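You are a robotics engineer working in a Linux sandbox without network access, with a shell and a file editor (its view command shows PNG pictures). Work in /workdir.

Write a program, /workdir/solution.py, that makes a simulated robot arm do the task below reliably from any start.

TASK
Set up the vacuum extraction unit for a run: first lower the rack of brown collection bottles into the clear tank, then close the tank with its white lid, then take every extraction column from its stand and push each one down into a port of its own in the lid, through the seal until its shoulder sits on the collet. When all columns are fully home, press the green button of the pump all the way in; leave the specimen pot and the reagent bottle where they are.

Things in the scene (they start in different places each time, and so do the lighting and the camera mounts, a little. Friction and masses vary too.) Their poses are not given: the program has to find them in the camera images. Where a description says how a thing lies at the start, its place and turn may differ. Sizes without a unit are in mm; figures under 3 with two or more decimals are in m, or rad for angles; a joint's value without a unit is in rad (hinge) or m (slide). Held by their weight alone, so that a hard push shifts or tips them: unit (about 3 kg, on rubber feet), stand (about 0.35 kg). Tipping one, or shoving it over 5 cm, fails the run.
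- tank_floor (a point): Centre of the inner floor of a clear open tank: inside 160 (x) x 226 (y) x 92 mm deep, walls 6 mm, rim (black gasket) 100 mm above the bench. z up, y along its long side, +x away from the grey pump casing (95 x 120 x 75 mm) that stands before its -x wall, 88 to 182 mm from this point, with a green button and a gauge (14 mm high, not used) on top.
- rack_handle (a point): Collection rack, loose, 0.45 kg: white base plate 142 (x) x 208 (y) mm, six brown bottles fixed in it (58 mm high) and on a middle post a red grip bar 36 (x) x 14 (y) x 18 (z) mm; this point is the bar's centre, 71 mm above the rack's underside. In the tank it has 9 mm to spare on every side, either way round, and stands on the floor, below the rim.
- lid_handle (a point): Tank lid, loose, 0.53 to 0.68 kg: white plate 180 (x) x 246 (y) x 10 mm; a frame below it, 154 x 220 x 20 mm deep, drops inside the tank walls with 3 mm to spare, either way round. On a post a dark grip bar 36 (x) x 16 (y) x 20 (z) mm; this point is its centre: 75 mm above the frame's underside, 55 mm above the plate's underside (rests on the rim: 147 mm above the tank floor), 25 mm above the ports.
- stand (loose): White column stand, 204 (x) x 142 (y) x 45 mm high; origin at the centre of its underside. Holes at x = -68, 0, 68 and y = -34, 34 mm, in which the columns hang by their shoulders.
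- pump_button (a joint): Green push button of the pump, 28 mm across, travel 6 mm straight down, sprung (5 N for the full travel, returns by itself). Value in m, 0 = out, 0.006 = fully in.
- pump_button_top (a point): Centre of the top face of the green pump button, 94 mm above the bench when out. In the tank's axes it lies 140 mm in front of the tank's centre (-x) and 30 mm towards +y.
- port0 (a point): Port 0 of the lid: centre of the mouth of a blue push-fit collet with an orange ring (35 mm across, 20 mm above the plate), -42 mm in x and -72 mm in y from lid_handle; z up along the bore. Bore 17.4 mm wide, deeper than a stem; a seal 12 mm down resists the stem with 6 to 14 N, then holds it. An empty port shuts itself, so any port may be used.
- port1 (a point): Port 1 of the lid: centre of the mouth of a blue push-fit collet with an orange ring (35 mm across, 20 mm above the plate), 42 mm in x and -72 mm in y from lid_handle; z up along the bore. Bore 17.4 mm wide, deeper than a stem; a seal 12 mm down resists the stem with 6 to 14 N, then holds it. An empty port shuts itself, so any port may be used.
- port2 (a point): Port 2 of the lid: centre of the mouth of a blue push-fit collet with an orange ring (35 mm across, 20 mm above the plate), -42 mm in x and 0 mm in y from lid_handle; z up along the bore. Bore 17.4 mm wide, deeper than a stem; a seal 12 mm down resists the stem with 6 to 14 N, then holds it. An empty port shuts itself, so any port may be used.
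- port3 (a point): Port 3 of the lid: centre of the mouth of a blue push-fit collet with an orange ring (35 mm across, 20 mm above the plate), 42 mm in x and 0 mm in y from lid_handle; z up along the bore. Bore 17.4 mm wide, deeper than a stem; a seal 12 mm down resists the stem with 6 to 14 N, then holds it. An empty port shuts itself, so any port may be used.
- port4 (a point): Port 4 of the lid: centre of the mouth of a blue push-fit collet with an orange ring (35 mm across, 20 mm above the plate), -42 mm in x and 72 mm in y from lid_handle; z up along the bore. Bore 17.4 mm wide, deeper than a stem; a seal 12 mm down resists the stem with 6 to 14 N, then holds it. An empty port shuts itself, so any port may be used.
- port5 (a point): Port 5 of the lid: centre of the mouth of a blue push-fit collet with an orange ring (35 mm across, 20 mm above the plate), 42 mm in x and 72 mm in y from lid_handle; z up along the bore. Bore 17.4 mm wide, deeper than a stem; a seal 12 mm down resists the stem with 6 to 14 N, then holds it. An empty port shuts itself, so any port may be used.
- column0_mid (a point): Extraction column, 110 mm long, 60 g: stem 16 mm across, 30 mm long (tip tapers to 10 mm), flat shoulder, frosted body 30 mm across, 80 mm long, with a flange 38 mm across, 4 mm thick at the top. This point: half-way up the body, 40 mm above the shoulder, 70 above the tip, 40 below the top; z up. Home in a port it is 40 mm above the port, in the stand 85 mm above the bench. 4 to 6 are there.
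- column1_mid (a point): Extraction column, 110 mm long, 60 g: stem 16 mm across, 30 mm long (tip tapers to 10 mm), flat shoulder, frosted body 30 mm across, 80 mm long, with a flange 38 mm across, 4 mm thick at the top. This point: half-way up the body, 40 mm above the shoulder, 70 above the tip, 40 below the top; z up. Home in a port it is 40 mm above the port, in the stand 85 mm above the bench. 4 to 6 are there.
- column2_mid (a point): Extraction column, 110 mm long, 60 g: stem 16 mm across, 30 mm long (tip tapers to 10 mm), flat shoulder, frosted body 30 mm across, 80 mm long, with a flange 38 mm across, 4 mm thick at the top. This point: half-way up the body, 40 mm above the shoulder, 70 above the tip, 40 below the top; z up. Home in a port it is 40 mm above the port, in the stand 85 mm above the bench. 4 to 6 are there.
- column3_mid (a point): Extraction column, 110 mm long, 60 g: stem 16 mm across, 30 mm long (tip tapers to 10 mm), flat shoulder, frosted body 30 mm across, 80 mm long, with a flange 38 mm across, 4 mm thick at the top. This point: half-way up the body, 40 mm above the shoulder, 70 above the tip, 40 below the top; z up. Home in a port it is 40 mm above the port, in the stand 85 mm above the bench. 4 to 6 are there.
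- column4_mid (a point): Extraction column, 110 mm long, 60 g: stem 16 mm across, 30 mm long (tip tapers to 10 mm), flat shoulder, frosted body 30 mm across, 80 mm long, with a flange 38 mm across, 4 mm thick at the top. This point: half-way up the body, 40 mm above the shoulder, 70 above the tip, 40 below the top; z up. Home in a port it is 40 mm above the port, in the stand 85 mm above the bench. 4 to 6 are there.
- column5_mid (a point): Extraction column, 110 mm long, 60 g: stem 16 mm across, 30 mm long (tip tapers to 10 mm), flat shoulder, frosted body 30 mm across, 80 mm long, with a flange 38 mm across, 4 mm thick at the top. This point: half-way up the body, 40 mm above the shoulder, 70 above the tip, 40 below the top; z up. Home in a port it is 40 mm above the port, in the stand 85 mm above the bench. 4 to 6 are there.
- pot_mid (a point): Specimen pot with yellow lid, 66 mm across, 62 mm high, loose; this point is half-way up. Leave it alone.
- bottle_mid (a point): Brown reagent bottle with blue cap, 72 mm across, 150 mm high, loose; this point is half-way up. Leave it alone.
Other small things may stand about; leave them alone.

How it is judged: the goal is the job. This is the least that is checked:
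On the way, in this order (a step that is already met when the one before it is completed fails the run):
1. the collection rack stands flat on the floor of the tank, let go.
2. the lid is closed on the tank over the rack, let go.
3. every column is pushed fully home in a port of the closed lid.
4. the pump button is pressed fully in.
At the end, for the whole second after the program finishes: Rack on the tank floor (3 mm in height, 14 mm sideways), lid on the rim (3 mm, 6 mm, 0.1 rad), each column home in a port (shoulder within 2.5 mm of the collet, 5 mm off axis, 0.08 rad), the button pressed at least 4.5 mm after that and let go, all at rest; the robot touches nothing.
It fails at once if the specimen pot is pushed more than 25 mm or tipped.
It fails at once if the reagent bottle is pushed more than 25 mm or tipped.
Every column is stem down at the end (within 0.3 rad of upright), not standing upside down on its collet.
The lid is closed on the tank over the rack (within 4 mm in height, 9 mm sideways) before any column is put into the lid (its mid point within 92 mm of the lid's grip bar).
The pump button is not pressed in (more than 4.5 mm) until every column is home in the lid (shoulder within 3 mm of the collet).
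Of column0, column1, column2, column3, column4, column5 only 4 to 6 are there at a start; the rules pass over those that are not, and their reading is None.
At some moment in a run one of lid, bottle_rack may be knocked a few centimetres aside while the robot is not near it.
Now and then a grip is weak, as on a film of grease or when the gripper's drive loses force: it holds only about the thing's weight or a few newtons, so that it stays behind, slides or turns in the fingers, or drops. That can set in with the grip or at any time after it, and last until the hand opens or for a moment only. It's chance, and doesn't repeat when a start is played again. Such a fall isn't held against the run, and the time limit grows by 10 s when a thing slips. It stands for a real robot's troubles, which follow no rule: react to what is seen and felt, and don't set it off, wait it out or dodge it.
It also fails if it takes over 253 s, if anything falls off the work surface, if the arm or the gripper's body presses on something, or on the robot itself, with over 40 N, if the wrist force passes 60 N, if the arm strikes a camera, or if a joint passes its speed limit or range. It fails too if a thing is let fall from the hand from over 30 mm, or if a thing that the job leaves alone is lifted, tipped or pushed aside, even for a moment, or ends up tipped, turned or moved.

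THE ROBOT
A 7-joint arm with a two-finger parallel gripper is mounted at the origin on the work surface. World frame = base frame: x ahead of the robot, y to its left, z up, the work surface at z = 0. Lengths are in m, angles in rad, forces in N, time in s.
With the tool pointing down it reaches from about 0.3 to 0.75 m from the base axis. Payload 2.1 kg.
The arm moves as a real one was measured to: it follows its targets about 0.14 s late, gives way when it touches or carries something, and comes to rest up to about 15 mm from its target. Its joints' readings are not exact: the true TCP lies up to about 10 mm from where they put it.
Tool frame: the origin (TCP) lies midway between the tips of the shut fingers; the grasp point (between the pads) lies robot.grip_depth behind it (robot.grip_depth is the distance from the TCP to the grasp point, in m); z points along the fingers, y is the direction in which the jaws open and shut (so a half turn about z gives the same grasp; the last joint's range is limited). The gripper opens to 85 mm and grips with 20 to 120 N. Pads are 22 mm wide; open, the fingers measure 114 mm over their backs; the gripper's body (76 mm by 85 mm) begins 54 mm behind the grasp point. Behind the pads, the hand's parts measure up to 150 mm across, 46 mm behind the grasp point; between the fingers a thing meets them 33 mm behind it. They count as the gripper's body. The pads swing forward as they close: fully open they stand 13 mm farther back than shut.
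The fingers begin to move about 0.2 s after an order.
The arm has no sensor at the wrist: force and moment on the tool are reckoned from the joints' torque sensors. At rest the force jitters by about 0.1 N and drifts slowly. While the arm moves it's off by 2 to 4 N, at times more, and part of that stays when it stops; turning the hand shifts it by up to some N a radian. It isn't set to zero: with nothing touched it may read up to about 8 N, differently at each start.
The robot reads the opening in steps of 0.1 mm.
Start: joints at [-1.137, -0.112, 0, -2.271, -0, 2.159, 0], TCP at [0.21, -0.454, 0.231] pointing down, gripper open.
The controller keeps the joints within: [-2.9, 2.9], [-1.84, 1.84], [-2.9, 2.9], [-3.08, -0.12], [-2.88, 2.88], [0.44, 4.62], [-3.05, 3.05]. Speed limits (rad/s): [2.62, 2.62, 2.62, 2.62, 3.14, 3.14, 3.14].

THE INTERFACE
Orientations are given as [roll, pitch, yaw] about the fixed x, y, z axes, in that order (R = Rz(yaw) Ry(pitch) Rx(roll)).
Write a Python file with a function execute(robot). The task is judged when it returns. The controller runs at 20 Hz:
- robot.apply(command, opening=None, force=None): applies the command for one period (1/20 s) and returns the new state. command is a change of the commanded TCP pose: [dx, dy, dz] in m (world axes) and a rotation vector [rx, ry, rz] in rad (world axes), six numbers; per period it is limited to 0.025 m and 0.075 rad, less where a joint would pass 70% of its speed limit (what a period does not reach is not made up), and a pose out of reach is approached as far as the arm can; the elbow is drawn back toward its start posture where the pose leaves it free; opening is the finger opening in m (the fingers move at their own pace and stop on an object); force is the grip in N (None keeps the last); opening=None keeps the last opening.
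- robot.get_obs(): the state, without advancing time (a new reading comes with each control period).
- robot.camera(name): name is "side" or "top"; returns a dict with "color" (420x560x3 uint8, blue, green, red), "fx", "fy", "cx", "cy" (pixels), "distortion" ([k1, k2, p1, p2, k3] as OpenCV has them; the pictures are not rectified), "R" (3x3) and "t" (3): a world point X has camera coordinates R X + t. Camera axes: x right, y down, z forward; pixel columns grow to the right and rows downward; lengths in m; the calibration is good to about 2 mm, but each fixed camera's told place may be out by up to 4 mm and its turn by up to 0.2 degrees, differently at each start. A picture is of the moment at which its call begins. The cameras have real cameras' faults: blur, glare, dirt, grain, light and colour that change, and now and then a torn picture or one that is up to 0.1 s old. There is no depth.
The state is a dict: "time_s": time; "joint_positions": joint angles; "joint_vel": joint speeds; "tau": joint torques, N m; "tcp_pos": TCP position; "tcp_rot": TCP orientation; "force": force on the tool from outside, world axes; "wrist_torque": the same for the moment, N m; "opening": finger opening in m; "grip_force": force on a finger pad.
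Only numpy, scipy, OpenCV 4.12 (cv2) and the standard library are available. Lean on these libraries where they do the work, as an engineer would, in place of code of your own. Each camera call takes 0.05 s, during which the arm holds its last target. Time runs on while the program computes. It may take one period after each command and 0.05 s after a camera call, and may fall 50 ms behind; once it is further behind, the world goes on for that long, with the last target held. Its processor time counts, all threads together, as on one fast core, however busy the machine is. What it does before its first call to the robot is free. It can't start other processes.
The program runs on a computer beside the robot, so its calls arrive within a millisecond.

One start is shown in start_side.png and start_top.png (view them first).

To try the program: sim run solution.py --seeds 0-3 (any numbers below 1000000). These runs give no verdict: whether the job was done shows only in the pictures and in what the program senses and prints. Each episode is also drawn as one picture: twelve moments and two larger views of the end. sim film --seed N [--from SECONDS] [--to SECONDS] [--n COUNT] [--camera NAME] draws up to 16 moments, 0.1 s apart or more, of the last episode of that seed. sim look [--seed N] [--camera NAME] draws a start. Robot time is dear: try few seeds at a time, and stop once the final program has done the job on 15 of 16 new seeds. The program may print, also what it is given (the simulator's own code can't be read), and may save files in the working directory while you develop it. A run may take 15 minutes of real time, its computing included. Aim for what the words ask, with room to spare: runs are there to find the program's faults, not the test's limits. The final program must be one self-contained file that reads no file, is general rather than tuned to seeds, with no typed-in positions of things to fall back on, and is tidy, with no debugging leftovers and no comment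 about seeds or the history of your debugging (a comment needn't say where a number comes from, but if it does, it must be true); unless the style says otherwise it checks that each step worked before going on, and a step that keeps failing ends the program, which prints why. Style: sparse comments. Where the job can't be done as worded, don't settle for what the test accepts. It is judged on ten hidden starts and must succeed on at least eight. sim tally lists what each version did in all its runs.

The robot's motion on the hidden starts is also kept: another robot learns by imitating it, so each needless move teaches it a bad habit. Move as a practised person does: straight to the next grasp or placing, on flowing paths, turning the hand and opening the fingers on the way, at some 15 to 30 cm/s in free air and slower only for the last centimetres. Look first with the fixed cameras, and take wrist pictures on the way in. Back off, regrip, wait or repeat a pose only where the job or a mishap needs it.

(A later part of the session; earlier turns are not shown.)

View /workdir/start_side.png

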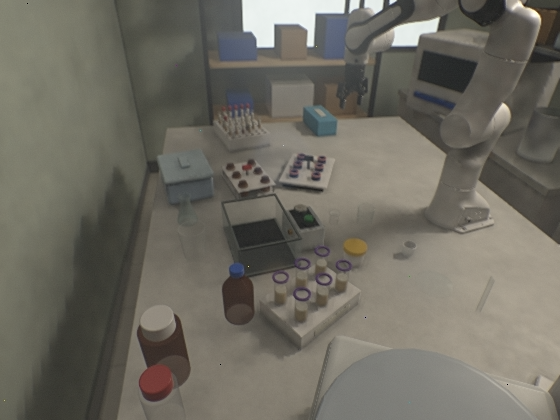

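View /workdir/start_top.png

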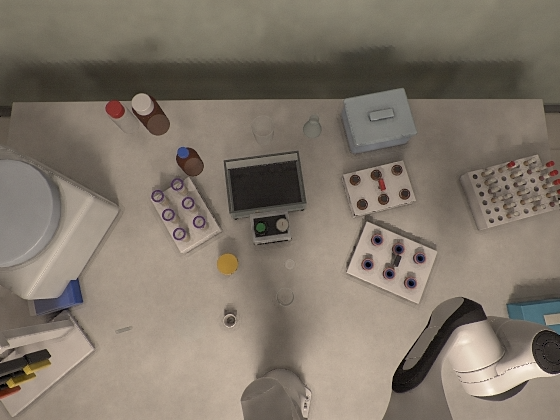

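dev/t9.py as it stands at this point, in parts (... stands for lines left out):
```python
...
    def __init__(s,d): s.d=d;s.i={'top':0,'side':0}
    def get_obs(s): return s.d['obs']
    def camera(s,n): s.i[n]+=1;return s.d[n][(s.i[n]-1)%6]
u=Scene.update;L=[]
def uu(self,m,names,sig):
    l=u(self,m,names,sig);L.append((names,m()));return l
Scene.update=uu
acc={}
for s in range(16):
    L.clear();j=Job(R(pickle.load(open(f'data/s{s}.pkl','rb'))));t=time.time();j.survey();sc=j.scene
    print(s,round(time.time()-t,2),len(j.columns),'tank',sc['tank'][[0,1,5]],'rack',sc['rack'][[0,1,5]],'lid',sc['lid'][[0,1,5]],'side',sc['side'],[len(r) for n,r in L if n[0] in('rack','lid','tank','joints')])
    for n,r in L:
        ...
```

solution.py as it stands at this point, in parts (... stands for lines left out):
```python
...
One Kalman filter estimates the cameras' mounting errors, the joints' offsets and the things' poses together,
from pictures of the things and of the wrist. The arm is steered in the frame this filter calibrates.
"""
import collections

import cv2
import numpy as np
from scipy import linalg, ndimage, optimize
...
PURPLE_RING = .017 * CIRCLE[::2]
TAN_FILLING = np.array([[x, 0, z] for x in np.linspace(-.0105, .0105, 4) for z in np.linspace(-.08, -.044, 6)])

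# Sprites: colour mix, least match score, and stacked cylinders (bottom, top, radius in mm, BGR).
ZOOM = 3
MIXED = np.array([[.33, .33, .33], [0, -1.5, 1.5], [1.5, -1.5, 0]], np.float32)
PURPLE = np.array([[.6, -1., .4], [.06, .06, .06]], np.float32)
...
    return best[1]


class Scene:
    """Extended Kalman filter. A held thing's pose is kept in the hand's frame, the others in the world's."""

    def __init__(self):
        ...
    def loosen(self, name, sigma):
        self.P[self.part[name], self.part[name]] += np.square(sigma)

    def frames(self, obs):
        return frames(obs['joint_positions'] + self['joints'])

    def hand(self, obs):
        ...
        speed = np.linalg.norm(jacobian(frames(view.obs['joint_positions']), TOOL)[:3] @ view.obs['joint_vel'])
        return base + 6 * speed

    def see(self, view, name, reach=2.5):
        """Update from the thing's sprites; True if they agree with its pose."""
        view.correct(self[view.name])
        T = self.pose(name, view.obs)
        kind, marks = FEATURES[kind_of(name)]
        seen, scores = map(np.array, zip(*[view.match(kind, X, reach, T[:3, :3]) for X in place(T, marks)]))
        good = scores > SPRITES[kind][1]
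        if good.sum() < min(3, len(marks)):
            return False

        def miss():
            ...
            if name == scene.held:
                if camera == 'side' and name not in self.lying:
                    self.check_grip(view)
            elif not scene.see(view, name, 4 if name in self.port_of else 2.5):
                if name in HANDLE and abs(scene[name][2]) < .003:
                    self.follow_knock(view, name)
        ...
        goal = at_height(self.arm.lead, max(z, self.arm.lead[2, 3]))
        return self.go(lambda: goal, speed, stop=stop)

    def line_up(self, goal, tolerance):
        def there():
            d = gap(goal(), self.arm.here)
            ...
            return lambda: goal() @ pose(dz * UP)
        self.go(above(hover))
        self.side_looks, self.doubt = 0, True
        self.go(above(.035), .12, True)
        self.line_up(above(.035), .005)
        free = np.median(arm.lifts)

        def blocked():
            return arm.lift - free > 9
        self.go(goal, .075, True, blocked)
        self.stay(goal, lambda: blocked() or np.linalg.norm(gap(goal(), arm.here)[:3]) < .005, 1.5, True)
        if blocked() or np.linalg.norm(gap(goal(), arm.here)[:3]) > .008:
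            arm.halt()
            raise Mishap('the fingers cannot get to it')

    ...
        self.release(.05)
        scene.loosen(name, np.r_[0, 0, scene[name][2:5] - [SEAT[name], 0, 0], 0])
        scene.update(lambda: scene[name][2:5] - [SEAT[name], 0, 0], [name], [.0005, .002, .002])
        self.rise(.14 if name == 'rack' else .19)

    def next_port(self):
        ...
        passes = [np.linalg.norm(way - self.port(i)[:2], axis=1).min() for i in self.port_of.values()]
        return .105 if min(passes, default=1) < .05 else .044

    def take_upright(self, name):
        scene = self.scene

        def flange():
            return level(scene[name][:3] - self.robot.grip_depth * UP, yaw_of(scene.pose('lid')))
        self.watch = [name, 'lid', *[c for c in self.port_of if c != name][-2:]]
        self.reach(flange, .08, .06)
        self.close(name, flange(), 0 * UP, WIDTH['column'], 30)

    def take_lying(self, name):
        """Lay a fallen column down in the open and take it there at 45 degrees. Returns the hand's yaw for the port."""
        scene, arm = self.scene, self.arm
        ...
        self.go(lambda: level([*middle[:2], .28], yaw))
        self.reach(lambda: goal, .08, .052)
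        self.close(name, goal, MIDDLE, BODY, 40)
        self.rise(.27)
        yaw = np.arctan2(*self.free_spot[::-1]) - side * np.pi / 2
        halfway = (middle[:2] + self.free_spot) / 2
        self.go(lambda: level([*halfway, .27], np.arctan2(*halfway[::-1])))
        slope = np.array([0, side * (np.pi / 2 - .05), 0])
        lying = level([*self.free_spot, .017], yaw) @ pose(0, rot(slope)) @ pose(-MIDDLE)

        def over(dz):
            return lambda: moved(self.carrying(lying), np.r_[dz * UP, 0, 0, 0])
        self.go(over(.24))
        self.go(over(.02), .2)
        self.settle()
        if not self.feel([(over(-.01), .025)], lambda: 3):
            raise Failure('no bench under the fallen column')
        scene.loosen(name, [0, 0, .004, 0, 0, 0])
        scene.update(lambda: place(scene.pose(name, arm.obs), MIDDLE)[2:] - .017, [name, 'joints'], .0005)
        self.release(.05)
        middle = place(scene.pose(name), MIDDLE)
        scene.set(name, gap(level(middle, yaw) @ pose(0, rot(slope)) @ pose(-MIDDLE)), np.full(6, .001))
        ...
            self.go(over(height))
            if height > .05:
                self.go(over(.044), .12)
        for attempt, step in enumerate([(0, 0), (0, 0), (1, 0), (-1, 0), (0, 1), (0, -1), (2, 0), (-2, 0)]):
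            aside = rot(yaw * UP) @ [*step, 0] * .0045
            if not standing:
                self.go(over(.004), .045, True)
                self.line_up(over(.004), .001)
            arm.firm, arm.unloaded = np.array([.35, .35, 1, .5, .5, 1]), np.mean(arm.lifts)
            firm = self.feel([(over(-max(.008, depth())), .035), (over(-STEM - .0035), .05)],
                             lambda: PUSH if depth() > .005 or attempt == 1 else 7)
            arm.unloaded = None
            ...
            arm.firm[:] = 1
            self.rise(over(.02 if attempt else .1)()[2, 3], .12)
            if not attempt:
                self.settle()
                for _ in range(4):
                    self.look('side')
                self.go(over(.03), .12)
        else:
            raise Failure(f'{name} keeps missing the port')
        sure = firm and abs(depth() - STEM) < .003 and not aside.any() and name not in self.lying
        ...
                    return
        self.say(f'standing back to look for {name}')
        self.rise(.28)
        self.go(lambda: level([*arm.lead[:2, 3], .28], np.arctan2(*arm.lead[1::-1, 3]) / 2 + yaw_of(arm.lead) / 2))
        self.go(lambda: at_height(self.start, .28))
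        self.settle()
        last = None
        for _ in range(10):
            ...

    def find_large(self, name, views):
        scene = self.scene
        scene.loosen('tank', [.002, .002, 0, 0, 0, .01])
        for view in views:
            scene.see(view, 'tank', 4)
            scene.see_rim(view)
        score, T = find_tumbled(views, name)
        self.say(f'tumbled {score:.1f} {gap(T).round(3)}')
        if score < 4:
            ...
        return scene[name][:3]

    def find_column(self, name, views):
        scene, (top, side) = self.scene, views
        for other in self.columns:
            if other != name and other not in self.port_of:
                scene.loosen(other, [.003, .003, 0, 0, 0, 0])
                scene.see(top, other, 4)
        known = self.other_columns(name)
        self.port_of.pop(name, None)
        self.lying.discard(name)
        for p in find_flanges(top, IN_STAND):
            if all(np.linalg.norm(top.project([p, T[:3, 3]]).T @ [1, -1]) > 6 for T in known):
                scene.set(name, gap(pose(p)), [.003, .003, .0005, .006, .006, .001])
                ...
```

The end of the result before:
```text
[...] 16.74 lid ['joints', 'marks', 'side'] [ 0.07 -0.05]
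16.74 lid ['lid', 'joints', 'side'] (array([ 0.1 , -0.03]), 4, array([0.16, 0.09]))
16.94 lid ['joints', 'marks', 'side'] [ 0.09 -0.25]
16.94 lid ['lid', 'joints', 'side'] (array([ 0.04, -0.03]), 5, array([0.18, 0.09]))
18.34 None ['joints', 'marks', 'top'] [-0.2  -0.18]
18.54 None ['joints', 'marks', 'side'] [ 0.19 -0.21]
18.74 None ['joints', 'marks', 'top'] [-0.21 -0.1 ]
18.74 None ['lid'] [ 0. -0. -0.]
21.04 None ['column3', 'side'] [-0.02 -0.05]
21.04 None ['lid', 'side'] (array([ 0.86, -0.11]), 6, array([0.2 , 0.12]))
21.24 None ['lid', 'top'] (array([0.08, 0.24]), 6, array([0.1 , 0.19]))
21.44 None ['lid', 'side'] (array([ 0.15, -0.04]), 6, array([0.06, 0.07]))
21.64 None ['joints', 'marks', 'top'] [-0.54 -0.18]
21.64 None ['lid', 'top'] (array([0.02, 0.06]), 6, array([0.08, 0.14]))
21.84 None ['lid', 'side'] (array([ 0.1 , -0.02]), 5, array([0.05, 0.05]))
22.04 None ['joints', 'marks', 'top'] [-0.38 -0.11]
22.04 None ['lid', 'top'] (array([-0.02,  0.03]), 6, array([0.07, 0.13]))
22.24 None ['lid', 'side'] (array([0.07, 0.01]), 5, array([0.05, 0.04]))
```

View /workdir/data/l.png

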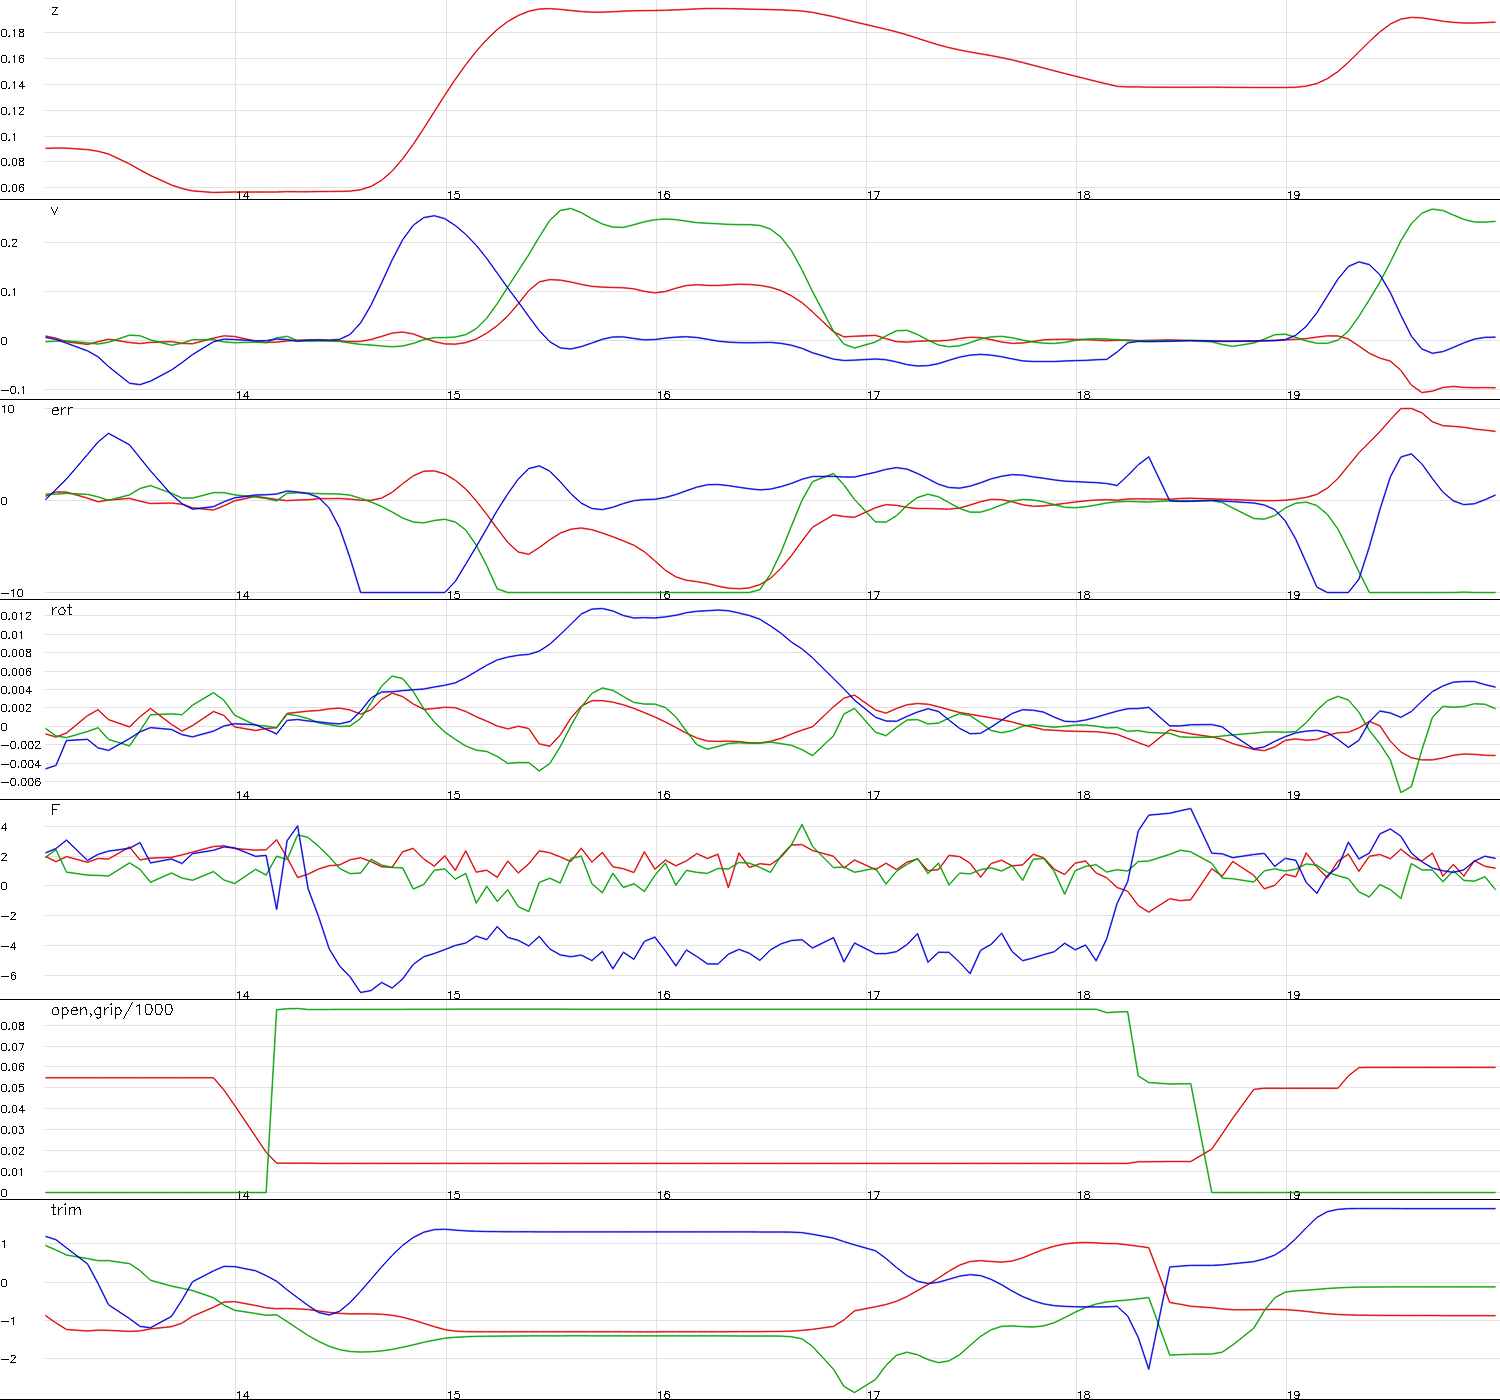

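```bash
cd /workdir; python3 - <<'E'
s=open('solution.py').read()
def rep(a,b):
    global s
    assert s.count(a)==1,(s.count(a),a)
    s=s.replace(a,b)
def between(a,b,new):
    global s
    i=s.index(a);j=s.index(b,i) if b else len(s);s=s[:i]+new+s[j:]
rep('''class Scene:
''','''def find_bystanders(view):
    """The reagent bottle and the specimen pot, by their caps, as upright cylinders (x, y, radius, top)."""
    b, g, r = cv2.split(view.image)
    found = []
    for colour, size, shapes in ((b - np.maximum(g, r), 3, [(.037, .12), (.02, .15)]), (np.minimum(g, r) - b, 6, [(.034, .062)])):
        plan = view.plan(colour / (view.image.mean(2) + .3), shapes[-1][1])
        blob = cv2.GaussianBlur(plan, (0, 0), size) - cv2.GaussianBlur(plan, (0, 0), 3 * size)
        found += [(*p, *shape) for p in peaks(blob, 21, .65 * blob.max()) * STEP + CORNER for shape in shapes]
    return found


class Scene:
''')
rep('''    def frames(self, obs):
''','''    def shake(self, names, sigma):
        """The named things may have slid together."""
        for axis in (0, 1):
            i = [self.part[n][axis] for n in names]
            self.P[np.ix_(i, i)] += sigma ** 2

    def frames(self, obs):
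''')
rep("    def see(self, view, name, reach=2.5):","    def see(self, view, name, reach=2.5, covered=()):")
rep("""        kind, marks = FEATURES[kind_of(name)]
""","""        kind, marks = FEATURES[kind_of(name)]
        marks = np.delete(marks, list(covered), 0)
        if not len(marks):
            return False
""")
rep("scene.see(view, name, 4 if name in self.port_of else 2.5):","scene.see(view, name, 4 if name in self.port_of else 2.5, self.port_of.values() if name == 'lid' else ()):")
rep("""        self.watch = [name, 'lid', *[c for c in self.port_of if c != name][-2:]]
""","""        self.watch = [name] if name in self.port_of else [name, *self.unsettle_lid()]
""")
rep("""    def take_upright(self""",'''    def unsettle_lid(self):
        """The lid can slide within its play; returns the things that show where it is."""
        self.scene.shake(['lid', *self.port_of], .0015)
        self.scene.loosen('lid', .003 * np.eye(6)[5])
        return ['lid', *list(self.port_of)[-3:]]

    def take_upright(self''')
rep("""                self.settle()
                for _ in range(4):
                    self.look('side')
""","""                self.settle()
                self.watch = [name, *self.unsettle_lid()]
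                for _ in range(4):
                    self.look('side')
                self.watch = [name]
""")
rep("(over(-STEM - .0035), .05)","(over(-STEM - beyond), .05)")
rep("        for attempt, step in","        beyond = .007 if standing or name in self.lying else .0045\n        for attempt, step in")
rep("self.rise(.14 if name == 'rack' else .19)","self.rise(.145 if name == 'rack' else .2)")
between("        self.go(above(.035), .12, True)","        self.stay(goal, lambda: blocked","""        free = np.median(arm.lifts)

        def blocked():
            return arm.lift - free > 9
        if self.go(above(.035), .12, True, blocked):
            self.line_up(above(.035), .005)
        self.go(goal, .075, True, blocked)
""")
between("    def take_lying","        self.rise(.27)\n",'''    def roomiest_grip(self, name):
        """Hand pose, grip point and side of the flange for a fallen column, keeping clear of what stands around."""
        scene, T = self.scene, self.scene.pose(name)
        posts = np.array(find_bystanders(self.first_views[0])
                         + [(*C[:2, 3], .019, C[2, 3] + .002) for C in self.other_columns(name)]
                         + [(*self.port(i)[:2], .0175, self.port(i)[2]) for i in range(6)]
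                         + [(*scene['lid'][:2], .018, SEAT['lid'] + .085)])
        to_tank = np.linalg.inv(scene.pose('tank'))
        heading, bearing = np.arctan2(T[1, 2], T[0, 2]), np.arctan2(T[1, 3], T[0, 3])
        yaw = bearing + (heading - bearing + np.pi / 2) % np.pi - np.pi / 2
        options = []
        for along, roll, pitch in itertools.product((0, -.012, .012, -.023, .022), (0, -.17, .17), (0, -.25, .25, -.5, .5)):
            grip = MIDDLE + along * UP
            hand = stack([place(T, grip)], [[roll, pitch, yaw]])[0] @ pose((.02 * abs(roll) - .009) * UP)
            X = place(hand, HAND)
            aside = np.linalg.norm(X[:, None, :2] - posts[:, :2], axis=2) - posts[:, 2]
            room = np.maximum(aside, X[:, 2:] - posts[:, 3]).min()
            for centre, half in UNIT_BOXES:
                room = min(room, (abs(place(to_tank, X) - centre) - half).max(1).min())
            options.append((min(room, .012) - .1 * abs(along) - .008 * abs(roll) - .005 * abs(pitch), room, hand, grip))
        _, room, hand, grip = max(options, key=lambda option: option[0])
        self.say(f'room {room:.4f} {grip} {Rotation.from_matrix(hand[:3, :3]).as_euler("xyz").round(2)}')
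        if room < -.008:
            raise Failure(f'{name} lies where the hand cannot get at it')
        return hand, grip, np.sign(np.cos(heading - yaw))

    def take_lying(self, name):
        """Lay a fallen column down in the open and take it there at 45 degrees. Returns the hand's yaw for the port."""
        scene, arm = self.scene, self.arm
        goal, grip, side = self.roomiest_grip(name)
        self.watch = []
        self.cross_to(at_height(goal @ pose(.14 * UP), .29))
        self.reach(lambda: goal, .14, .046)
        self.close(name, goal, grip, BODY, 40)
        clear = arm.lead @ pose(.14 * UP)
        self.go(lambda: clear, .15)
''')
between("        halfway = (middle","        slope =","")
rep("        self.go(over(.24))\n","        self.cross_to(over(.25)())\n")
rep("""        self.go(lambda: level([*arm.lead[:2, 3], .28], np.arctan2(*arm.lead[1::-1, 3]) / 2 + yaw_of(arm.lead) / 2))
        self.go(lambda: at_height(self.start, .28))
""","""        self.cross_to(at_height(self.start, .28))
""")
rep('''    def line_up(self''','''    def cross_to(self, goal):
        """A long move; the half-way pose makes the hand turn the way that the last joint allows."""
        lead = self.arm.lead
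        halfway = level((lead[:3, 3] + goal[:3, 3]) / 2, (yaw_of(lead) + yaw_of(goal)) / 2)
        self.go(lambda: halfway)
        self.go(lambda: goal)

    def line_up(self''')
rep("""        scene.loosen('tank', [.002, .002, 0, 0, 0, .01])
        for view in views:
            scene.see(view, 'tank', 4)
            scene.see_rim(view)
""","""        scene.shake(['tank', *[n for n in HANDLE if self.seated(n)]], .002)
        scene.loosen('tank', .01 * np.eye(6)[5])
        for view in views:
            scene.see(view, 'tank', 4)
            scene.see_rim(view)
""")
rep("""        known = self.other_columns(name)
""","""        for other in self.unsettle_lid():
            scene.see(top, other, 3, self.port_of.values() if other == 'lid' else ())
        known = self.other_columns(name)
""")
rep("""        self.port_of.pop(name, None)
        self.lying.discard(name)
""","")
rep("""        scene, (top, side) = self.scene, views
""","""        scene, (top, side) = self.scene, views
        self.port_of.pop(name, None)
        self.lying.discard(name)
""")
rep("import collections\n","import collections\nimport itertools\n")
rep("\n# Sprites:","""UNIT_BOXES = [((0, 0, 0), (.09, .123, .11)), ((-.135, 0, 0), (.048, .06, .09))]
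HAND = np.vstack([[(x * u, y * v, z) for u in (-1, 0, 1) for v in (-1, 1)
                   for x, y, z in ((.011, .038, .003), (.011, .038, .03), (.018, .055, .045), (.018, .068, .065), (.018, .068, .1))],
                  *[.043 * CIRCLE + z * UP for z in (.075, .11, .15)]])

# Sprites:""")
rep("        lying = level([*self.free_spot","        lying = level([*self.free_spot")
rep("""        yaw = np.arctan2(*self.free_spot[::-1]) - side * np.pi / 2
""","""        yaw = np.arctan2(*self.free_spot[::-1]) - side * np.pi / 2
""")
open('solution.py','w').write(s)
E
cat > dev/t18.py <<'E'
exec(open('dev/t9.py').read().split('u=Scene.update')[0])
for s in range(0,16):
    j=Job(R(pickle.load(open(f'data/s{s}.pkl','rb'))));print(s,[np.round(b[:3],3).tolist() for b in find_bystanders(j.still_views()[0]) if b[2]>.03])
E
python3 dev/t18.py; sed -n '/^class Job/,$p' solution.py
```

```text
0 [[0.72, 0.234, 0.037], [0.3, 0.162, 0.034]]
1 [[0.681, 0.243, 0.037], [0.423, 0.078, 0.034]]
2 [[0.693, 0.234, 0.037], [0.366, 0.165, 0.034]]
3 [[0.672, 0.27, 0.037], [0.453, 0.195, 0.034]]
4 [[0.66, 0.258, 0.037], [0.354, 0.132, 0.034]]
5 [[0.774, 0.15, 0.037], [0.333, 0.177, 0.034]]
6 [[0.714, 0.237, 0.037], [0.384, 0.126, 0.034]]
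7 [[0.711, 0.27, 0.037], [0.318, 0.12, 0.034]]
8 [[0.708, 0.297, 0.037], [0.345, 0.12, 0.034]]
9 [[0.792, 0.177, 0.037], [0.354, 0.144, 0.034]]
10 [[0.666, 0.219, 0.037], [0.351, 0.18, 0.034]]
11 [[0.648, 0.27, 0.037], [0.378, 0.102, 0.034]]
12 [[0.717, 0.261, 0.037], [0.33, 0.138, 0.034]]
13 [[0.672, 0.234, 0.037], [0.408, 0.141, 0.034]]
14 [[0.741, 0.285, 0.037], [0.336, 0.153, 0.034]]
15 [[0.324, 0.582, 0.037], [0.696, 0.222, 0.037], [0.345, 0.12, 0.034]]
class Job:
    def __init__(self, robot):
        self.robot = robot
        self.scene = Scene()
        self.arm = Arm(robot, self.scene)
        self.start = self.arm.here
        self.watch, self.doubt = [], False
        self.last_look, self.side_looks = 0., 0
        self.width, self.rest = 0., None
        self.columns, self.port_of, self.home, self.lying = [], {}, set(), set()
        self.first_views, self.free_spot = None, None

    def say(self, text):
        print(f'{self.arm.time:6.1f} s  {text}')

    # Looking

    def still_views(self):
        shots = [[self.robot.camera(c) for c in ('top', 'side')] for _ in range(3)]
        self.arm.obs = self.robot.get_obs()
        views = [View(c, s, self.arm.obs) for c, s in zip(('top', 'side'), zip(*shots))]
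        for view in views:
            view.correct(self.scene[view.name])
        return views

    def survey(self):
        scene = self.scene
        for _ in range(3):
            top, side = self.first_views = self.still_views()
            tank, flanges = find_tank(top), find_flanges(top, IN_STAND)
            grids = {name: find_grid(top, name, 0) for name in HANDLE}
            if tank is not None and 4 <= len(flanges) <= 6 and min(score for score, _ in grids.values()) > 2.8:
                break
        else:
            raise Failure('cannot make out the tank, the rack, the lid and 4 to 6 columns')
        scene.set('tank', tank, [.01, .01, .0003, .001, .001, .05])
        for name, (_, T) in grids.items():
            scene.set(name, gap(T), [.01, .01, .0003, .002, .002, .05])
        for i, p in enumerate(flanges):
            self.columns.append(f'column{i}')
            scene.set(f'column{i}', gap(pose(p)), [.01, .01, .0004, .006, .006, .001])
        for view, reach in ((top, 3), (side, 5), (side, 2.5)):
            for name in ['tank', *self.columns, *HANDLE]:
                scene.see(view, name, reach)
            if reach < 5:
                scene.see_rim(view)
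        scene.see_wrist(side)
        self.free_spot = min((scene[name][:2] for name in HANDLE), key=np.linalg.norm)
        self.arm.obs = self.robot.get_obs()
        self.arm.halt()

    def other_columns(self, name):
        return [self.scene.pose(c) for c in self.columns if c != name and c not in self.lying]

    def port(self, index):
        return place(self.scene.pose('lid'), PORTS[index])

    def follow_knock(self, view, name):
        scene = self.scene
        old, marks = scene.pose(name), FEATURES[name][1]
        score, new = find_grid(view, name, 0, old[:2, 3])
        was = view.sample(view.evidence(name, place(old, marks[0] * UP), 60), old[None], marks)[0]
        if score > max(2.1, was + 1.2):
            self.say(f'the {name} has moved')
            turns = np.round((yaw_of(old) - yaw_of(new)) / np.pi)
            scene.set(name, np.r_[new[:3, 3], 0, 0, yaw_of(new) + turns * np.pi], [.004, .004, .0003, .002, .002, .04])
            scene.see(view, name, 3)
        return score > 2.1

    def check_grip(self, view):
        """Follow a slide or turn in the fingers once two pictures in a row show it."""
        scene, name = self.scene, self.scene.held
        slid = None if name in HANDLE and scene.see(view, name) else scene.slid(view, self.other_columns(name))
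        if slid is not None and self.doubt:
            self.say(f'{name} has slipped in the fingers')
            scene.set(name, gap(slid), [.002, .0003, .002, .003, .015, .003])
            if name in HANDLE:
                scene.see(view, name, 3)
        self.doubt = slid is not None and not self.doubt

    def look(self, camera):
        scene, arm = self.scene, self.arm
        view = arm.picture(camera)
        view.correct(scene[camera])
        if arm.speed < .085:
            scene.see_wrist(view)
        for name in self.watch:
            if name == scene.held:
                if camera == 'side' and name not in self.lying:
                    self.check_grip(view)
            elif not scene.see(view, name, 4 if name in self.port_of else 2.5, self.port_of.values() if name == 'lid' else ()):
                if name in HANDLE and abs(scene[name][2]) < .003:
                    self.follow_knock(view, name)
        self.last_look, self.doubt = arm.time, self.doubt and scene.held is not None
        self.side_looks = self.side_looks + 1 if camera == 'side' else 0

    # Moving

    def step(self, look):
        arm, held = self.arm, self.scene.held
        if look and arm.speed < (.085 if held else .14) and arm.time - self.last_look > .12:
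            self.look('top' if self.side_looks >= (3 if held else 1) and not self.doubt else 'side')
        else:
            arm.tick()
        if np.linalg.norm(arm.obs['force']) > 38:
            raise Failure('the hand has run into something')
        if held and arm.obs['opening'] < .55 * self.width:
            raise Mishap('lost from the fingers')

    def go(self, goal, speed=FAST, look=False, stop=None):
        """Run the lead pose to goal(); False if stop() cut that short."""
        while not (stop and stop()):
            there = self.arm.toward(goal(), speed)
            self.step(look)
            if there:
                return True
        return False

    def stay(self, goal, until, limit, look=False):
        end = self.arm.time + limit
        while not until():
            if self.arm.time > end:
                return False
            self.arm.toward(goal(), .08)
            self.step(look)
        return True

    def settle(self):
        self.stay(lambda: self.arm.lead, lambda: np.linalg.norm(gap(self.arm.lead, self.arm.here)[:3]) < .002, 1.2)

    def rise(self, z, speed=.22, stop=None):
        goal = at_height(self.arm.lead, max(z, self.arm.lead[2, 3]))
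        return self.go(lambda: goal, speed, stop=stop)

    def cross_to(self, goal):
        """A long move; the half-way pose makes the hand turn the way that the last joint allows."""
        lead = self.arm.lead
        halfway = level((lead[:3, 3] + goal[:3, 3]) / 2, (yaw_of(lead) + yaw_of(goal)) / 2)
        self.go(lambda: halfway)
        self.go(lambda: goal)

    def line_up(self, goal, tolerance):
        def there():
            d = gap(goal(), self.arm.here)
            return np.linalg.norm(d[:2]) < tolerance and np.linalg.norm(d[3:]) < .015 and not self.doubt
        self.stay(goal, there, 2., True)
        self.doubt = False

    def feel(self, legs, limit):
        """Go along (goal, speed) legs until the upward force has grown by limit(); True if it did."""
        arm = self.arm
        free, trim = np.mean(arm.lifts), arm.trim.copy()

        def met():
            return arm.lift - free > limit()
        if all(self.go(goal, speed, stop=met) for goal, speed in legs):
            self.stay(lambda: arm.lead, met, 1.2)
        touched = met()
        arm.halt()
        arm.trim = trim
        return touched

    def carrying(self, target):
        """Hand pose that puts the held thing at target."""
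        return target @ np.linalg.inv(unpack(self.scene[self.scene.held]))

    def weak(self):
        return self.arm.obs['grip_force'] < .4 * self.arm.grip

    # Gripping

    def reach(self, goal, hover, opening):
        arm = self.arm
        arm.opening = opening

        def above(dz):
            return lambda: goal() @ pose(dz * UP)
        self.go(above(hover))
        self.side_looks, self.doubt = 0, True
        free = np.median(arm.lifts)

        def blocked():
            return arm.lift - free > 9
        if self.go(above(.035), .12, True, blocked):
            self.line_up(above(.035), .005)
        self.go(goal, .075, True, blocked)
        self.stay(goal, lambda: blocked() or np.linalg.norm(gap(goal(), arm.here)[:3]) < .005, 1.5, True)
        if blocked() or np.linalg.norm(gap(goal(), arm.here)[:3]) > .008:
            arm.halt()
            raise Mishap('the fingers cannot get to it')

    def close(self, name, goal, grip, width, force):
        arm = self.arm
        self.watch = [n for n in self.watch if n != name]
        arm.opening, arm.grip, self.width = 0., force, width
        self.stay(lambda: goal, lambda: arm.obs['grip_force'] > .5 * force or arm.obs['opening'] < .5 * width, 1., True)
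        arm.tick()
        if abs(arm.obs['opening'] - width + .002) > .004 or self.weak():
            raise Mishap('no firm grip')
        self.rest = self.scene[name]
        self.scene.attach(name, arm.obs, grip)
        arm.load = WEIGHT[kind_of(name)]
        self.watch = [name]

    def release(self, opening):
        arm = self.arm
        self.watch, self.doubt = [n for n in self.watch if n != self.scene.held], False
        if self.scene.held:
            self.scene.detach(arm.obs)
        arm.opening, arm.load = opening, 0.
        self.stay(lambda: arm.lead, lambda: arm.obs['opening'] > opening - .012, 1.2, True)
        arm.firm[:] = 1

    def lift_off(self, z, reversible):
        """Lift the held thing; if the grip goes weak within `reversible` of its rest, set it down again."""
        arm, rest = self.arm, self.arm.lead
        if not self.rise(z, stop=lambda: self.weak() and arm.here[2, 3] - rest[2, 3] < reversible):
            arm.brake()
            self.feel([(lambda: at_height(rest, rest[2, 3] - .005), .06)], lambda: arm.load + 4)
            raise Mishap('the grip went weak')

    # The steps

    def seated(self, name):
        d = np.linalg.inv(self.scene.pose('tank')) @ self.scene.pose(name, self.arm.obs)
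        return abs(d[2, 3] - SEAT[name]) < .006 and abs(d[:2, 3]).max() < .015 and d[2, 2] > np.cos(.06)

    def put_in_tank(self, name):
        scene, arm = self.scene, self.arm
        turns = [scene.pose(name) @ level(0, a) for a in (0, np.pi)]
        turn = min(turns, key=lambda T: abs(gap(T, arm.lead)[5]) + 1.2 * abs(gap(T, scene.pose('tank'))[5]))
        scene.x[scene.part[name]] = gap(turn)
        self.watch = [name] if name == 'rack' else ['rack', name]

        def handle():
            return scene.pose(name) @ pose((HANDLE[name] - self.robot.grip_depth) * UP)

        def over(z, aside=(0, 0)):
            return lambda: self.carrying(scene.pose('tank') @ pose([*aside, z]))
        if arm.lead[2, 3] > .24:
            self.go(lambda: at_height(handle(), .26))
        self.reach(handle, .085, .055)
        tilt = np.arccos(min(scene.pose(name)[2, 2], 1))
        self.close(name, handle(), HANDLE[name] * UP, WIDTH[name], 90)
        self.lift_off(max(over(.14)()[2, 3], arm.lead[2, 3] + .03) + .13 * tilt, .1)
        self.go(lambda: at_height(over(.14)(), arm.lead[2, 3]))
        for aside in np.array([[0, 0], [0, 0], [0, 1], [0, -1], [1, 0], [-1, 0]]) * (.007 if name == 'rack' else .0035):
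            self.go(over(.107, aside), .045, True)
            self.line_up(over(.107, aside), .003 if name == 'rack' else .001)
            legs = [(over(.09, aside), .05), (over(SEAT[name] + .02, aside), .13)] if name == 'rack' else []
            touched = self.feel(legs + [(over(SEAT[name] - .006, aside), .04)], lambda: WEIGHT[name] + 1)
            for _ in range(4):
                if not self.seated(name):
                    self.look('side')
            if touched and (self.seated(name) or name == 'rack' and scene.pose(name, arm.obs)[2, 3] < .04):
                break
            self.say(f'the {name} does not go down into the tank')
            self.rise(over(.125)()[2, 3], .08)
        else:
            raise Failure(f'the {name} keeps catching on the tank')
        self.watch = ['lid']
        self.release(.05)
        scene.loosen(name, np.r_[0, 0, scene[name][2:5] - [SEAT[name], 0, 0], 0])
        scene.update(lambda: scene[name][2:5] - [SEAT[name], 0, 0], [name], [.0005, .002, .002])
        self.rise(.145 if name == 'rack' else .2)

    def next_port(self):
        """Rows are filled from the far side, so that no column has to pass over another."""
        stand = np.mean([self.scene[c][:3] for c in self.columns if c not in self.port_of], 0)
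        free = sorted(set(range(6)) - set(self.port_of.values()),
                      key=lambda i: (self.port(i // 2 * 2)[1], -np.linalg.norm(self.port(i) - stand)))
        return free[-(len(self.columns) - len(self.port_of))]

    def carry_height(self, port):
        """Height of the tip above the port for the way there."""
        way = np.linspace(self.arm.lead[:2, 3], self.port(port)[:2], 30)
        passes = [np.linalg.norm(way - self.port(i)[:2], axis=1).min() for i in self.port_of.values()]
        return .105 if min(passes, default=1) < .05 else .044

    def unsettle_lid(self):
        """The lid can slide within its play; returns the things that show where it is."""
        self.scene.shake(['lid', *self.port_of], .0015)
        self.scene.loosen('lid', .003 * np.eye(6)[5])
        return ['lid', *list(self.port_of)[-3:]]

    def take_upright(self, name):
        scene = self.scene

        def flange():
            return level(scene[name][:3] - self.robot.grip_depth * UP, yaw_of(scene.pose('lid')))
        self.watch = [name] if name in self.port_of else [name, *self.unsettle_lid()]
        self.reach(flange, .08, .06)
        self.close(name, flange(), 0 * UP, WIDTH['column'], 30)

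    def roomiest_grip(self, name):
        """Hand pose, grip point and side of the flange for a fallen column, keeping clear of what stands around."""
        scene, T = self.scene, self.scene.pose(name)
        posts = np.array(find_bystanders(self.first_views[0])
                         + [(*C[:2, 3], .019, C[2, 3] + .002) for C in self.other_columns(name)]
                         + [(*self.port(i)[:2], .0175, self.port(i)[2]) for i in range(6)]
                         + [(*scene['lid'][:2], .018, SEAT['lid'] + .085)])
        to_tank = np.linalg.inv(scene.pose('tank'))
        heading, bearing = np.arctan2(T[1, 2], T[0, 2]), np.arctan2(T[1, 3], T[0, 3])
        yaw = bearing + (heading - bearing + np.pi / 2) % np.pi - np.pi / 2
        options = []
        for along, roll, pitch in itertools.product((0, -.012, .012, -.023, .022), (0, -.17, .17), (0, -.25, .25, -.5, .5)):
            grip = MIDDLE + along * UP
            hand = stack([place(T, grip)], [[roll, pitch, yaw]])[0] @ pose((.02 * abs(roll) - .009) * UP)
            X = place(hand, HAND)
            aside = np.linalg.norm(X[:, None, :2] - posts[:, :2], axis=2) - posts[:, 2]
            room = np.maximum(aside, X[:, 2:] - posts[:, 3]).min()
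            for centre, half in UNIT_BOXES:
                room = min(room, (abs(place(to_tank, X) - centre) - half).max(1).min())
            options.append((min(room, .012) - .1 * abs(along) - .008 * abs(roll) - .005 * abs(pitch), room, hand, grip))
        _, room, hand, grip = max(options, key=lambda option: option[0])
        self.say(f'room {room:.4f} {grip} {Rotation.from_matrix(hand[:3, :3]).as_euler("xyz").round(2)}')
        if room < -.008:
            raise Failure(f'{name} lies where the hand cannot get at it')
        return hand, grip, np.sign(np.cos(heading - yaw))

    def take_lying(self, name):
        """Lay a fallen column down in the open and take it there at 45 degrees. Returns the hand's yaw for the port."""
        scene, arm = self.scene, self.arm
        goal, grip, side = self.roomiest_grip(name)
        self.watch = []
        self.cross_to(at_height(goal @ pose(.14 * UP), .29))
        self.reach(lambda: goal, .14, .046)
        self.close(name, goal, grip, BODY, 40)
        clear = arm.lead @ pose(.14 * UP)
        self.go(lambda: clear, .15)
        self.rise(.27)
        yaw = np.arctan2(*self.free_spot[::-1]) - side * np.pi / 2
        slope = np.array([0, side * (np.pi / 2 - .05), 0])
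        lying = level([*self.free_spot, .017], yaw) @ pose(0, rot(slope)) @ pose(-MIDDLE)

        def over(dz):
            return lambda: moved(self.carrying(lying), np.r_[dz * UP, 0, 0, 0])
        self.cross_to(over(.25)())
        self.go(over(.02), .2)
        self.settle()
        if not self.feel([(over(-.01), .025)], lambda: 3):
            raise Failure('no bench under the fallen column')
        scene.loosen(name, [0, 0, .004, 0, 0, 0])
        scene.update(lambda: place(scene.pose(name, arm.obs), MIDDLE)[2:] - .017, [name, 'joints'], .0005)
        self.release(.05)
        middle = place(scene.pose(name), MIDDLE)
        scene.set(name, gap(level(middle, yaw) @ pose(0, rot(slope)) @ pose(-MIDDLE)), np.full(6, .001))
        goal = level(middle, yaw) @ pose(0, rot([0, side * np.pi / 4, 0])) @ pose(-.008 * UP)
        self.go(lambda: goal, .05)
        self.stay(lambda: goal, lambda: np.linalg.norm(gap(goal, arm.here)[3:]) < .01, 2.)
        self.close(name, goal, MIDDLE, BODY, 50)
        self.rise(.12)
        return yaw_of(scene.pose('lid')) - side * np.pi / 2

    def plug(self, name):
        scene, arm = self.scene, self.arm
        standing = name in self.port_of
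        port = self.port_of[name] if standing else self.next_port()
        yaw, aside = yaw_of(scene.pose('lid')), np.zeros(3)

        def over(dz):
            return lambda: self.carrying(level(self.port(port) + aside + dz * UP, yaw) @ pose(-TIP))

        def depth():
            return over(0)()[2, 3] - arm.here[2, 3]
        if name in self.lying:
            yaw, height = self.take_lying(name), .11
            self.go(lambda: pose([*arm.lead[:2, 3], over(height)()[2, 3]], over(0)()[:3, :3]))
        else:
            self.take_upright(name)
            height = self.carry_height(port)
            if not standing:
                self.lift_off(over(height)()[2, 3], .005)
        if not standing:
            self.go(over(height))
            if height > .05:
                self.go(over(.044), .12)
        beyond = .007 if standing or name in self.lying else .0045
        for attempt, step in enumerate([(0, 0), (0, 0), (1, 0), (-1, 0), (0, 1), (0, -1), (2, 0), (-2, 0)]):
            aside = rot(yaw * UP) @ [*step, 0] * .0045
            if not standing:
                self.go(over(.004), .045, True)
                self.line_up(over(.004), .001)
            arm.firm, arm.unloaded = np.array([.35, .35, 1, .5, .5, 1]), np.mean(arm.lifts)
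            firm = self.feel([(over(-max(.008, depth())), .035), (over(-STEM - beyond), .05)],
                             lambda: PUSH if depth() > .005 or attempt == 1 else 7)
            arm.unloaded = None
            self.say(f'{name} depth {depth():.4f} {firm} {gap(over(-.03)(), arm.here).round(4)}')
            if depth() > .008 or standing:
                break
            self.say(f'{name} has missed the port')
            arm.firm[:] = 1
            self.rise(over(.02 if attempt else .1)()[2, 3], .12)
            if not attempt:
                self.settle()
                self.watch = [name, *self.unsettle_lid()]
                for _ in range(4):
                    self.look('side')
                self.watch = [name]
                self.go(over(.03), .12)
        else:
            raise Failure(f'{name} keeps missing the port')
        sure = firm and abs(depth() - STEM) < .003 and not aside.any() and name not in self.lying
        self.let_go_in_port(name, port, firm, sure)

    def let_go_in_port(self, name, port, firm, sure):
        scene, arm = self.scene, self.arm
        if sure:
            scene.update(lambda: place(scene.pose(name, arm.obs), SHOULDER) - self.port(port), [name, 'joints', 'lid'], .001)
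        self.release(.046 if name in self.lying else .058)
        self.port_of[name] = port
        if name in self.lying:
            self.lying.remove(name)
            back = arm.lead @ pose(.06 * UP)
            self.go(lambda: back, .12)
            self.rise(.28)
            self.go(lambda: level([*self.port(port)[:2], .28], yaw_of(scene.pose('lid'))))
        if sure:
            self.stand_in_port(name, 0, .015)
            self.rise(.245)
        elif not self.inspect(name):
            raise Mishap('it is not in the port')
        if firm and not self.proud(name):
            self.home.add(name)
        else:
            self.say(f'{name} is not home yet')

    def stand_in_port(self, name, proud, tilt):
        scene, mouth = self.scene, self.port(self.port_of[name])
        scene.set(name, gap(pose(mouth - SHOULDER + proud * UP)), [.02, .02, .008, .015, tilt, .001])
        scene.update(lambda: (place(scene.pose(name), SHOULDER) - self.port(self.port_of[name]))[:2], [name, 'lid'], .0007)

    def proud(self, name):
        return (place(self.scene.pose(name), SHOULDER) - self.port(self.port_of[name]))[2] > .004

    def inspect(self, name):
        """Rise clear of a column in a port and measure how it stands."""
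        self.rise(.278)
        self.settle()
        for _ in range(3):
            self.stand_in_port(name, .008, .1)
            if self.scene.see(self.arm.picture('side'), name, 7):
                return True
        return False

    def press_button(self):
        scene, arm = self.scene, self.arm

        def over(dz):
            return lambda: scene.pose('tank') @ pose(BUTTON + dz * UP)
        self.watch = list(self.port_of)[-2:]
        self.go(over(.15))
        arm.opening = 0.
        self.go(over(.035), .18)
        self.go(over(.008), .06, True)
        if any(self.proud(c) for c in self.columns):
            self.rise(.28)
            return False
        pressed = self.feel([(over(-.012), .03)], lambda: 11)
        travel = over(0)()[2, 3] - arm.here[2, 3]
        self.say(f'button {travel:.4f}')
        self.rise(BUTTON[2] + .06, .15)
        self.settle()
        if not pressed or not .002 < travel < .011:
            self.say('the button did not go in to its stop')
            return False
        return True

    # Finding a thing again

    def recover(self, name):
        scene, arm = self.scene, self.arm
        arm.brake()
        arm.unloaded = None
        rest = self.rest if scene.held else scene[name]
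        scene.held, self.watch = None, []
        self.release(.055)
        scene.set(name, rest, [.003, .003, .0004, .002, .002, .03])
        if name in self.port_of:
            if self.inspect(name):
                return
            del self.port_of[name]
        elif name not in self.lying and np.linalg.norm(arm.lead[:2, 3] - rest[:2]) < .03 and rest[2] < IN_STAND + .003:
            self.rise(rest[2] + (.14 if name in HANDLE else .06))
            self.settle()
            for _ in range(3):
                view = arm.picture('side')
                if scene.see(view, name, 3) or name in HANDLE and self.follow_knock(view, name) and scene.see(view, name):
                    return
        self.say(f'standing back to look for {name}')
        self.rise(.28)
        self.cross_to(at_height(self.start, .28))
        self.settle()
        last = None
        for _ in range(10):
            found = (self.find_large if name in HANDLE else self.find_column)(name, self.still_views())
            if found is not None and last is not None and np.linalg.norm(found - last) < .004:
                arm.obs = self.robot.get_obs()
                return
            last = found
        raise Failure(f'cannot find {name} at rest')

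    def find_large(self, name, views):
        scene = self.scene
        scene.shake(['tank', *[n for n in HANDLE if self.seated(n)]], .002)
        scene.loosen('tank', .01 * np.eye(6)[5])
        for view in views:
            scene.see(view, 'tank', 4)
            scene.see_rim(view)
        score, T = find_tumbled(views, name)
        self.say(f'tumbled {score:.1f} {gap(T).round(3)}')
        if score < 4:
            return None
        scene.set(name, gap(T), [.005, .005, .008, .06, .06, .04])
        for view in views * 2:
            scene.see(view, name, 3)
        for z in (0, SEAT[name]):
            if abs(scene[name][2] - z) < .005 and abs(scene[name][3:5]).max() < .04:
                scene.update(lambda: scene[name][2:5] - [z, 0, 0], [name], [.0004, .002, .002])
        return scene[name][:3]

    def find_column(self, name, views):
        scene, (top, side) = self.scene, views
        self.port_of.pop(name, None)
        self.lying.discard(name)
        for other in self.columns:
            if other != name and other not in self.port_of:
                scene.loosen(other, [.003, .003, 0, 0, 0, 0])
                scene.see(top, other, 4)
        for other in self.unsettle_lid():
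            scene.see(top, other, 3, self.port_of.values() if other == 'lid' else ())
        known = self.other_columns(name)
        for p in find_flanges(top, IN_STAND):
            if all(np.linalg.norm(top.project([p, T[:3, 3]]).T @ [1, -1]) > 6 for T in known):
                scene.set(name, gap(pose(p)), [.003, .003, .0005, .006, .006, .001])
                if scene.see(top, name) and scene.see(side, name, 2):
                    return scene[name][:3]
        free = set(range(6)) - set(self.port_of.values())
        for port in free:
            self.port_of[name] = port
            self.stand_in_port(name, .012, .08)
            if scene.see(top, name, 4) and scene.see(side, name, 5):
                return scene[name][:3]
            del self.port_of[name]
        score, T = find_lying(views, self.first_views, known, [self.port(i) for i in range(6)])
        self.say(f'lying {score:.1f} {place(T, MIDDLE).round(4)} {T[:3, 2].round(3)}')
        if score < 3:
            return None
        self.lying.add(name)
        scene.set(name, gap(T), np.full(6, .002))
        return place(T, MIDDLE)

    def next_step(self):
        for name in HANDLE:
            if not self.seated(name):
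                return name
        self.home = {c for c in self.home if not self.proud(c)}
        left = [c for c in self.columns if c not in self.home]
        return min(left, key=lambda c: (c not in self.port_of, c not in self.lying, self.scene[c][1]), default='button')

    def run(self):
        self.survey()
        tries = collections.Counter()
        while True:
            name = self.next_step()
            tries[name] += 1
            if tries[name] > TRIES:
                raise Failure(f'{name}: still not done after {TRIES} tries')
            try:
                if name in HANDLE:
                    self.put_in_tank(name)
                elif name != 'button':
                    self.plug(name)
                elif self.press_button():
                    return
            except Mishap as reason:
                self.say(f'{name}: {reason}')
                self.recover(name)


def execute(robot):
    job = Job(robot)
    try:
        job.run()
        job.say('done')
    except Failure as reason:
        job.say(f'stopped: {reason}')
```

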